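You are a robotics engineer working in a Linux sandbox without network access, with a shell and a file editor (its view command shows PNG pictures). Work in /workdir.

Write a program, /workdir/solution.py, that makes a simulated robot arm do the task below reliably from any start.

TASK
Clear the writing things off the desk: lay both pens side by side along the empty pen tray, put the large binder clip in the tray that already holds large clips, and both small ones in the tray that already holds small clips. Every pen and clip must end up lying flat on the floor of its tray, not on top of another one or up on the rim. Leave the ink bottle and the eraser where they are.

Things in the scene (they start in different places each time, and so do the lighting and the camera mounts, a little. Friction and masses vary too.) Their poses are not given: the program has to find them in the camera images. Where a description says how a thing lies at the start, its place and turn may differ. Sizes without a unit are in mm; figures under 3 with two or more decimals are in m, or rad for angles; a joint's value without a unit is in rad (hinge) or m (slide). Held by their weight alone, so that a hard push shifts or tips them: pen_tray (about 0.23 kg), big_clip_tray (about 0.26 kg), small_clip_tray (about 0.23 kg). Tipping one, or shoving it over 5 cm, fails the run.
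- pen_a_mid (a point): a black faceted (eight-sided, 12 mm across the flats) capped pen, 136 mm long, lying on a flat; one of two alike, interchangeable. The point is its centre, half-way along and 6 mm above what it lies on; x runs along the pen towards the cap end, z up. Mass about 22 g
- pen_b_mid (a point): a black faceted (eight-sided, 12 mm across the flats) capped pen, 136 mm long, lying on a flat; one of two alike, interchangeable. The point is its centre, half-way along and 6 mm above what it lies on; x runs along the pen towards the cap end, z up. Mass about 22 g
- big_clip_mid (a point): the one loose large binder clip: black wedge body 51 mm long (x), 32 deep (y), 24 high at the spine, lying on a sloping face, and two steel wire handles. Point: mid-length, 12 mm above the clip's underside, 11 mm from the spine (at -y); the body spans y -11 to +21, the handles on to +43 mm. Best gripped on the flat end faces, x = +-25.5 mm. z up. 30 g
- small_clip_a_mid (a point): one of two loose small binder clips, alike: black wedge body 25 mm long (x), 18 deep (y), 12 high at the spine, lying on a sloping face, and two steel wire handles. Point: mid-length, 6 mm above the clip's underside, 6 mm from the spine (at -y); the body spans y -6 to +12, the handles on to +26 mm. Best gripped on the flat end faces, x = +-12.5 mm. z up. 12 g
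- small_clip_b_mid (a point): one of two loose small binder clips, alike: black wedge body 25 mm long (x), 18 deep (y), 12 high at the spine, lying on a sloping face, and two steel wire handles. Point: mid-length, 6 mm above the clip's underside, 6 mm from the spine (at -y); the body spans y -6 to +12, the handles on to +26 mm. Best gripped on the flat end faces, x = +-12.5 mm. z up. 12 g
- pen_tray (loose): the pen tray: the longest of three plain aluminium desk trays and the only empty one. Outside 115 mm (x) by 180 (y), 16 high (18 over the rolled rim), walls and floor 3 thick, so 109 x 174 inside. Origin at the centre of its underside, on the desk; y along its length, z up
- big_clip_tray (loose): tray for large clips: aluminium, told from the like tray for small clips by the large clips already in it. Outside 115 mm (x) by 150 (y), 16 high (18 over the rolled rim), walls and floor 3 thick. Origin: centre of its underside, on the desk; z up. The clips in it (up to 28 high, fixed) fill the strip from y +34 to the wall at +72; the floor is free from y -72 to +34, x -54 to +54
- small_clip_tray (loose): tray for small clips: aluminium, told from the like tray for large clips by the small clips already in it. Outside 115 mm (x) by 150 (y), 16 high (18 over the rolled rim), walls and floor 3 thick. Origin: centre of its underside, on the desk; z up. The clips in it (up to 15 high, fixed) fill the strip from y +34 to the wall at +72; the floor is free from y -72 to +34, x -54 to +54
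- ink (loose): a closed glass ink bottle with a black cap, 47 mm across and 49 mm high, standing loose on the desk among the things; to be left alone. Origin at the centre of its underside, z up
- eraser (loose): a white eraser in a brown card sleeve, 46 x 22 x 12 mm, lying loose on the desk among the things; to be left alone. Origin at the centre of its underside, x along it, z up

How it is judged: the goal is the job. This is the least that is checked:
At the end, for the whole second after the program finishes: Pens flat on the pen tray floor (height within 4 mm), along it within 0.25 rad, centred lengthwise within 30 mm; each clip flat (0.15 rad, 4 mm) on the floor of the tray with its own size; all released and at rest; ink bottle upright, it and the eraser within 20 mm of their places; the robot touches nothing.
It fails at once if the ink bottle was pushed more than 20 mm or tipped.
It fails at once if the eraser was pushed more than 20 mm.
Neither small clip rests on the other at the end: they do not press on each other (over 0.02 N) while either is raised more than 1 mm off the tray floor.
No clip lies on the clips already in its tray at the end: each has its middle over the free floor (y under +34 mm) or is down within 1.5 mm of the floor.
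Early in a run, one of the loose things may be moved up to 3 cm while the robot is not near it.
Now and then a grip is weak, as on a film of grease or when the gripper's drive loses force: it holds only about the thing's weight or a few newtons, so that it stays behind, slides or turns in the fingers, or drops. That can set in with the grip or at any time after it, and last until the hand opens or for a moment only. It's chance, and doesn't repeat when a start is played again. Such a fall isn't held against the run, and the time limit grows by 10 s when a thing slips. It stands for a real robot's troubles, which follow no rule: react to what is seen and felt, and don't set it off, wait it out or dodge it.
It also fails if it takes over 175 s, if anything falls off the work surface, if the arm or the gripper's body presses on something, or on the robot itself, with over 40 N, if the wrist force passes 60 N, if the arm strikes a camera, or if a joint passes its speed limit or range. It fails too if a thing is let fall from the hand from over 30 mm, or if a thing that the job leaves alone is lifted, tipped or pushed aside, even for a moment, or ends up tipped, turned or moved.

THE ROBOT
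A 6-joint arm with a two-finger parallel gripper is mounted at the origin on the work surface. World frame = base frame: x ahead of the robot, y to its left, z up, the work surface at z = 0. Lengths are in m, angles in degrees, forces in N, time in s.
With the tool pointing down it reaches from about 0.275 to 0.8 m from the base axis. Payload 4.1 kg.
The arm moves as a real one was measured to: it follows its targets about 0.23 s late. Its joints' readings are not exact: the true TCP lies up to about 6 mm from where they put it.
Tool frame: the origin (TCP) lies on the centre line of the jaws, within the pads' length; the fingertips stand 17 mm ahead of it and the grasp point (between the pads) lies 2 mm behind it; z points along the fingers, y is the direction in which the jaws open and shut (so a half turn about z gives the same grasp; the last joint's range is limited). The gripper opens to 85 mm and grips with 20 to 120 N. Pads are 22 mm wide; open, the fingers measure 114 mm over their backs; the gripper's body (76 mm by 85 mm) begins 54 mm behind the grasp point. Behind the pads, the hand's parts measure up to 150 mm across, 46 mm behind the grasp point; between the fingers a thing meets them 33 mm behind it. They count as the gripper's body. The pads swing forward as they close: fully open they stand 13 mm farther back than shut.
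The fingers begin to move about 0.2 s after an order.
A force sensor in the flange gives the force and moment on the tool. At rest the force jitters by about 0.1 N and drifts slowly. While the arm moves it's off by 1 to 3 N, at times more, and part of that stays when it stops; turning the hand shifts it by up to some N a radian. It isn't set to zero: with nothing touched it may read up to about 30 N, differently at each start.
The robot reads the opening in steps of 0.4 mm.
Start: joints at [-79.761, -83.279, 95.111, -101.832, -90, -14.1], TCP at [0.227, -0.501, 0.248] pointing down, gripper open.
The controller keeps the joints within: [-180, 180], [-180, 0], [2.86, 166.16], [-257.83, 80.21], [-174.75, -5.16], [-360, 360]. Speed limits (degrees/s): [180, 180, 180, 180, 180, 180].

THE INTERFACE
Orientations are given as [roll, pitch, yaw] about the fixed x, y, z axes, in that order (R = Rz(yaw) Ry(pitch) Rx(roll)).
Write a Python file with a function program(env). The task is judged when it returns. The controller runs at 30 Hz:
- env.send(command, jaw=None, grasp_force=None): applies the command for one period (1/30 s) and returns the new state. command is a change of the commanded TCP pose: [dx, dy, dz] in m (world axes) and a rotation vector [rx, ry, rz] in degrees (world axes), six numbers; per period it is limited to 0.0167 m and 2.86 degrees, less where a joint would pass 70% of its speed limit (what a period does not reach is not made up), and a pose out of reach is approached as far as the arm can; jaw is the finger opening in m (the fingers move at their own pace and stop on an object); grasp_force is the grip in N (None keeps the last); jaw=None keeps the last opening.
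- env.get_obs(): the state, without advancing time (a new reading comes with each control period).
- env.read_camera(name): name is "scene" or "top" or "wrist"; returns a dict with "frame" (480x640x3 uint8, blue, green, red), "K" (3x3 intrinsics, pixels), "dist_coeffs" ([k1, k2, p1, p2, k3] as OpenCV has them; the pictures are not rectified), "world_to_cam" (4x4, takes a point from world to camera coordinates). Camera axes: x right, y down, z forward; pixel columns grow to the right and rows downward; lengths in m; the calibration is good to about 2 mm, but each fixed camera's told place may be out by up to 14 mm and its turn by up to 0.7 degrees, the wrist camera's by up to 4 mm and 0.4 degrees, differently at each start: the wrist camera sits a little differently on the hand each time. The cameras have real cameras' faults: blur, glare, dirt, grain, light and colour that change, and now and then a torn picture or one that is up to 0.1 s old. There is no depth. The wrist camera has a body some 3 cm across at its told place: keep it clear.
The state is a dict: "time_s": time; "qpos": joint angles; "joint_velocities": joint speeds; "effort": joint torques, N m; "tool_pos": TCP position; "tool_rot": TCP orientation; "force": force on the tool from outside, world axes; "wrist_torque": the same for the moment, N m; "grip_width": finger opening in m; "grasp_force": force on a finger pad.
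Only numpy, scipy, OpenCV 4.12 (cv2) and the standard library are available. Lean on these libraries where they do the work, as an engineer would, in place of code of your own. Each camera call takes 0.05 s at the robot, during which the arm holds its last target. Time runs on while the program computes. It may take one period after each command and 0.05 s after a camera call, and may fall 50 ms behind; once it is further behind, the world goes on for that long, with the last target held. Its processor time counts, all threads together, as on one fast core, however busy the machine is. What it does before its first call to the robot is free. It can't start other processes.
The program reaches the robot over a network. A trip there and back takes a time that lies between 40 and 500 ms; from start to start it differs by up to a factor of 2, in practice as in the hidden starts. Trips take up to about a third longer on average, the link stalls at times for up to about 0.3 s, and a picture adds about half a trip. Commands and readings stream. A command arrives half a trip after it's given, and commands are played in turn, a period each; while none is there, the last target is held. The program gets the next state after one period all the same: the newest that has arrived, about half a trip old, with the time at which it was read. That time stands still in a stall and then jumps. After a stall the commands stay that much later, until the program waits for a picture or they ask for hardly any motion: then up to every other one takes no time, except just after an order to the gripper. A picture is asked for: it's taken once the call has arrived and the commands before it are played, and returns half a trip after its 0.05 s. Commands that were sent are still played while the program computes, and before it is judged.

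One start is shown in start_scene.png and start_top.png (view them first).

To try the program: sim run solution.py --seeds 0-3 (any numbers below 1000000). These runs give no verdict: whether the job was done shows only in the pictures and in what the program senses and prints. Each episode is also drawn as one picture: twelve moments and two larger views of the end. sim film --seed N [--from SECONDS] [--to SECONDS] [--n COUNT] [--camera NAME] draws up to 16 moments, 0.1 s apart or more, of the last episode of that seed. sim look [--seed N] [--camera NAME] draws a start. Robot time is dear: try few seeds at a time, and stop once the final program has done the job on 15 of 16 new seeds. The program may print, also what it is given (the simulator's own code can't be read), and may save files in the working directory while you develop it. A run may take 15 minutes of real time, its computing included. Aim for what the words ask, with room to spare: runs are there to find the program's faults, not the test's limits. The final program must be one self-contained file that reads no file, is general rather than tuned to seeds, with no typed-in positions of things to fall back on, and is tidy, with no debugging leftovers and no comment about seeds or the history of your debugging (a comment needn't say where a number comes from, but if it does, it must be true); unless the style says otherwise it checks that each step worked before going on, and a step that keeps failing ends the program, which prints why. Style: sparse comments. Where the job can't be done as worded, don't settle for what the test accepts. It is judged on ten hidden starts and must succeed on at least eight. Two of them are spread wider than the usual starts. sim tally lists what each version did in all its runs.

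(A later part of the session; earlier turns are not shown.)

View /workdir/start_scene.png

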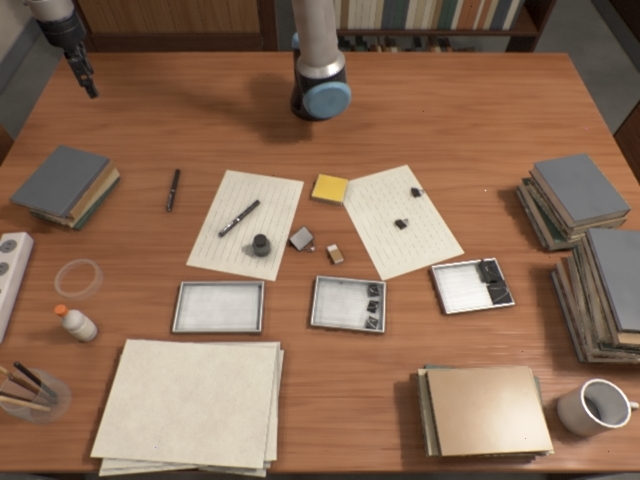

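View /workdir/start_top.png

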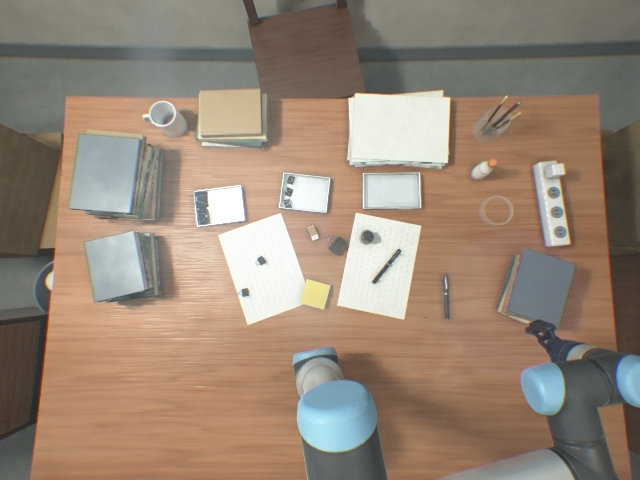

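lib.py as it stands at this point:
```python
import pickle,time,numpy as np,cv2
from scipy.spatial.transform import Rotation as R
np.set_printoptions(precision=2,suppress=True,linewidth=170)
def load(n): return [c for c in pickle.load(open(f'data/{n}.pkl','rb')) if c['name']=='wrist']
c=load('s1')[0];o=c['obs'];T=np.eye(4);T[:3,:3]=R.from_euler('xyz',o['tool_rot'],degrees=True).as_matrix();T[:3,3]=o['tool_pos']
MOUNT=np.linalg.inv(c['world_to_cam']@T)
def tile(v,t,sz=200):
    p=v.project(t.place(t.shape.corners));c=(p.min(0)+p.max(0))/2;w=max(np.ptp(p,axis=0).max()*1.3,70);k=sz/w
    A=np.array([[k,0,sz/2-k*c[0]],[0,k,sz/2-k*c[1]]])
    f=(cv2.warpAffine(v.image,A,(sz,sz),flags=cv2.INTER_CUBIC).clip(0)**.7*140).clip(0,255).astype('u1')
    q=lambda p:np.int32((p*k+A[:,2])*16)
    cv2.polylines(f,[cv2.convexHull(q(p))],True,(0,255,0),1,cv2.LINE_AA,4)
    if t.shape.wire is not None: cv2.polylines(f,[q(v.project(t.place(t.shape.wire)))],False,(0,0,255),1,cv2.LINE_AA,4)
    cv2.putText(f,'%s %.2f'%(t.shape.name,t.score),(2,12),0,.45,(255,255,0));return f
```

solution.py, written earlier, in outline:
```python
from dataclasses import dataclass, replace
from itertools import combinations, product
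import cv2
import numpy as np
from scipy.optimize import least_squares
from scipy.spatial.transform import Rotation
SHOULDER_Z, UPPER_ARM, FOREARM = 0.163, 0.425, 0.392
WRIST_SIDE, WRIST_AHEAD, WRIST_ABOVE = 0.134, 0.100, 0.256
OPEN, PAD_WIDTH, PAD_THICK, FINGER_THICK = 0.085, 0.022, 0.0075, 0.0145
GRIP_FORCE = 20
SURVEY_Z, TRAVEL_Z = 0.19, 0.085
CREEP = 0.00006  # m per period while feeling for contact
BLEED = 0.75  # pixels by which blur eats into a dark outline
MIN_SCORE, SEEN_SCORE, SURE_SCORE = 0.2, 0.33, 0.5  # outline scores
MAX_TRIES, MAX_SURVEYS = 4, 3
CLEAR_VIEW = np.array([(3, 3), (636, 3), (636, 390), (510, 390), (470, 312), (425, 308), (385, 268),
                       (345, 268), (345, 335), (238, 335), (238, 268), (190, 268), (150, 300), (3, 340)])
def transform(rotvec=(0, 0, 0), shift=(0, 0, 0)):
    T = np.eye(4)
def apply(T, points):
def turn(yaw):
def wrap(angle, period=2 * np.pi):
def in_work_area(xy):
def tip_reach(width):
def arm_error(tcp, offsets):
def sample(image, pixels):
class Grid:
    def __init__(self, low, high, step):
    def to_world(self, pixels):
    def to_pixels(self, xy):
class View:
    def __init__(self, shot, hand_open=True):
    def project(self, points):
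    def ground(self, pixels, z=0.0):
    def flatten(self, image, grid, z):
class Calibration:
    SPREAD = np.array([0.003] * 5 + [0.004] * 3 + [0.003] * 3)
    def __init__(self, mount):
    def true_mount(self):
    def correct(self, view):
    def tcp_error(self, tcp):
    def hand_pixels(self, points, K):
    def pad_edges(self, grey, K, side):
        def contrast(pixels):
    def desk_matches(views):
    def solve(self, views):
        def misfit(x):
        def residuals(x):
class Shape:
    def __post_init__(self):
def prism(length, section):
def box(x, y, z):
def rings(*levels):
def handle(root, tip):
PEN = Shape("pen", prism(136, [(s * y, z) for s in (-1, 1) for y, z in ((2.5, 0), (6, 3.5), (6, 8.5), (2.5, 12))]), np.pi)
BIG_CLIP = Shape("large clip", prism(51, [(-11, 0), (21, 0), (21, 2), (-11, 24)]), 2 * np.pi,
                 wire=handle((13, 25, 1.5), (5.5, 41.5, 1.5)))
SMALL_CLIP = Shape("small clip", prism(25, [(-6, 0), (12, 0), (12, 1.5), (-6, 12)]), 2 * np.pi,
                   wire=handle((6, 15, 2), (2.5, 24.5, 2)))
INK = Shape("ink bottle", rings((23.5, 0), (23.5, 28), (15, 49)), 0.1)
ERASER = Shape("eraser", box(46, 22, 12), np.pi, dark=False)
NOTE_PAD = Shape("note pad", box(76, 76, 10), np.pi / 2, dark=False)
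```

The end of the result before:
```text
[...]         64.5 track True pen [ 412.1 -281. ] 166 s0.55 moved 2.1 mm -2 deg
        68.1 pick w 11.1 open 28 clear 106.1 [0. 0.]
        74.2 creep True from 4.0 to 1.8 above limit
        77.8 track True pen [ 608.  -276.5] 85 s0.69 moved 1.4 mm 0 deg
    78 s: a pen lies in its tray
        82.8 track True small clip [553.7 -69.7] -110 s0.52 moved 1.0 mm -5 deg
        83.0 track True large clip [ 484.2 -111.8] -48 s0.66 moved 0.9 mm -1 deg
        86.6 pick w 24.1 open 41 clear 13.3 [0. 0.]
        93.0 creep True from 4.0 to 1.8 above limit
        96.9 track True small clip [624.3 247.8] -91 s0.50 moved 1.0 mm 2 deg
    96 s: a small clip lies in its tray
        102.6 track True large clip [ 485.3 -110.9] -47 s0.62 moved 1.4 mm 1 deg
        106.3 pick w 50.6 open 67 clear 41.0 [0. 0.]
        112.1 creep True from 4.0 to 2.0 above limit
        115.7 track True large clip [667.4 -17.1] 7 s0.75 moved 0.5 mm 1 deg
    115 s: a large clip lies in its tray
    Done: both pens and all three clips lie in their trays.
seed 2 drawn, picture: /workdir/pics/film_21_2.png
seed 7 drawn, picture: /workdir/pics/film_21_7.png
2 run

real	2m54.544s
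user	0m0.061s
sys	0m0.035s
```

```bash
cd /workdir; cat >> lib.py <<'E'
def replay(n):
    import solution as S
    SH={x.name:x for x in vars(S).values() if isinstance(x,S.Shape)}
    f=open(f'data/r{n}.pkl','rb');V={};E=[]
    th=lambda d:S.Thing(SH[d[0]],*d[1:])
    while True:
        try:e=pickle.load(f)
        except Exception:break
        if e[0]=='view':
            v=S.View(e[2],e[4]['grip_width']>.082);v.pose=e[3];v.state=e[4];v.tcp=e[5];v.yaw=e[6];v.frame=e[2]['frame'];V[e[1]]=v
        else: E.append((e[0],[V[i] for i in e[1]],[th(d) for d in e[2]] if e[0]=='survey' else th(e[2]),*e[3:]))
    return E
E
cat > b1.py <<'E'
import sys
from lib import *
T=[];H=[]
for n in sys.argv[1:]:
    for e in replay(n):
        if e[0]=='track' and e[2].shape.name in('pen','small clip','large clip'): T+=[tile(v,e[2],190) for v in e[1]]
        if e[0]=='hover': H.append(cv2.resize((e[1][0].image[130:330,200:390].clip(0)**.6*150).clip(0,255).astype('u1'),None,fx=2,fy=2))
def sheet(T,k,n):
    T+=[T[0]*0]*(-len(T)%k);cv2.imwrite(n,np.vstack([np.hstack(T[i:i+k]) for i in range(0,len(T),k)]))
sheet(T,10,'m.png');sheet(H,5,'m2.png')
E
python3 b1.py 2 7
```

View /workdir/pics/film_21_2.png

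View /workdir/m.png

View /workdir/m2.png

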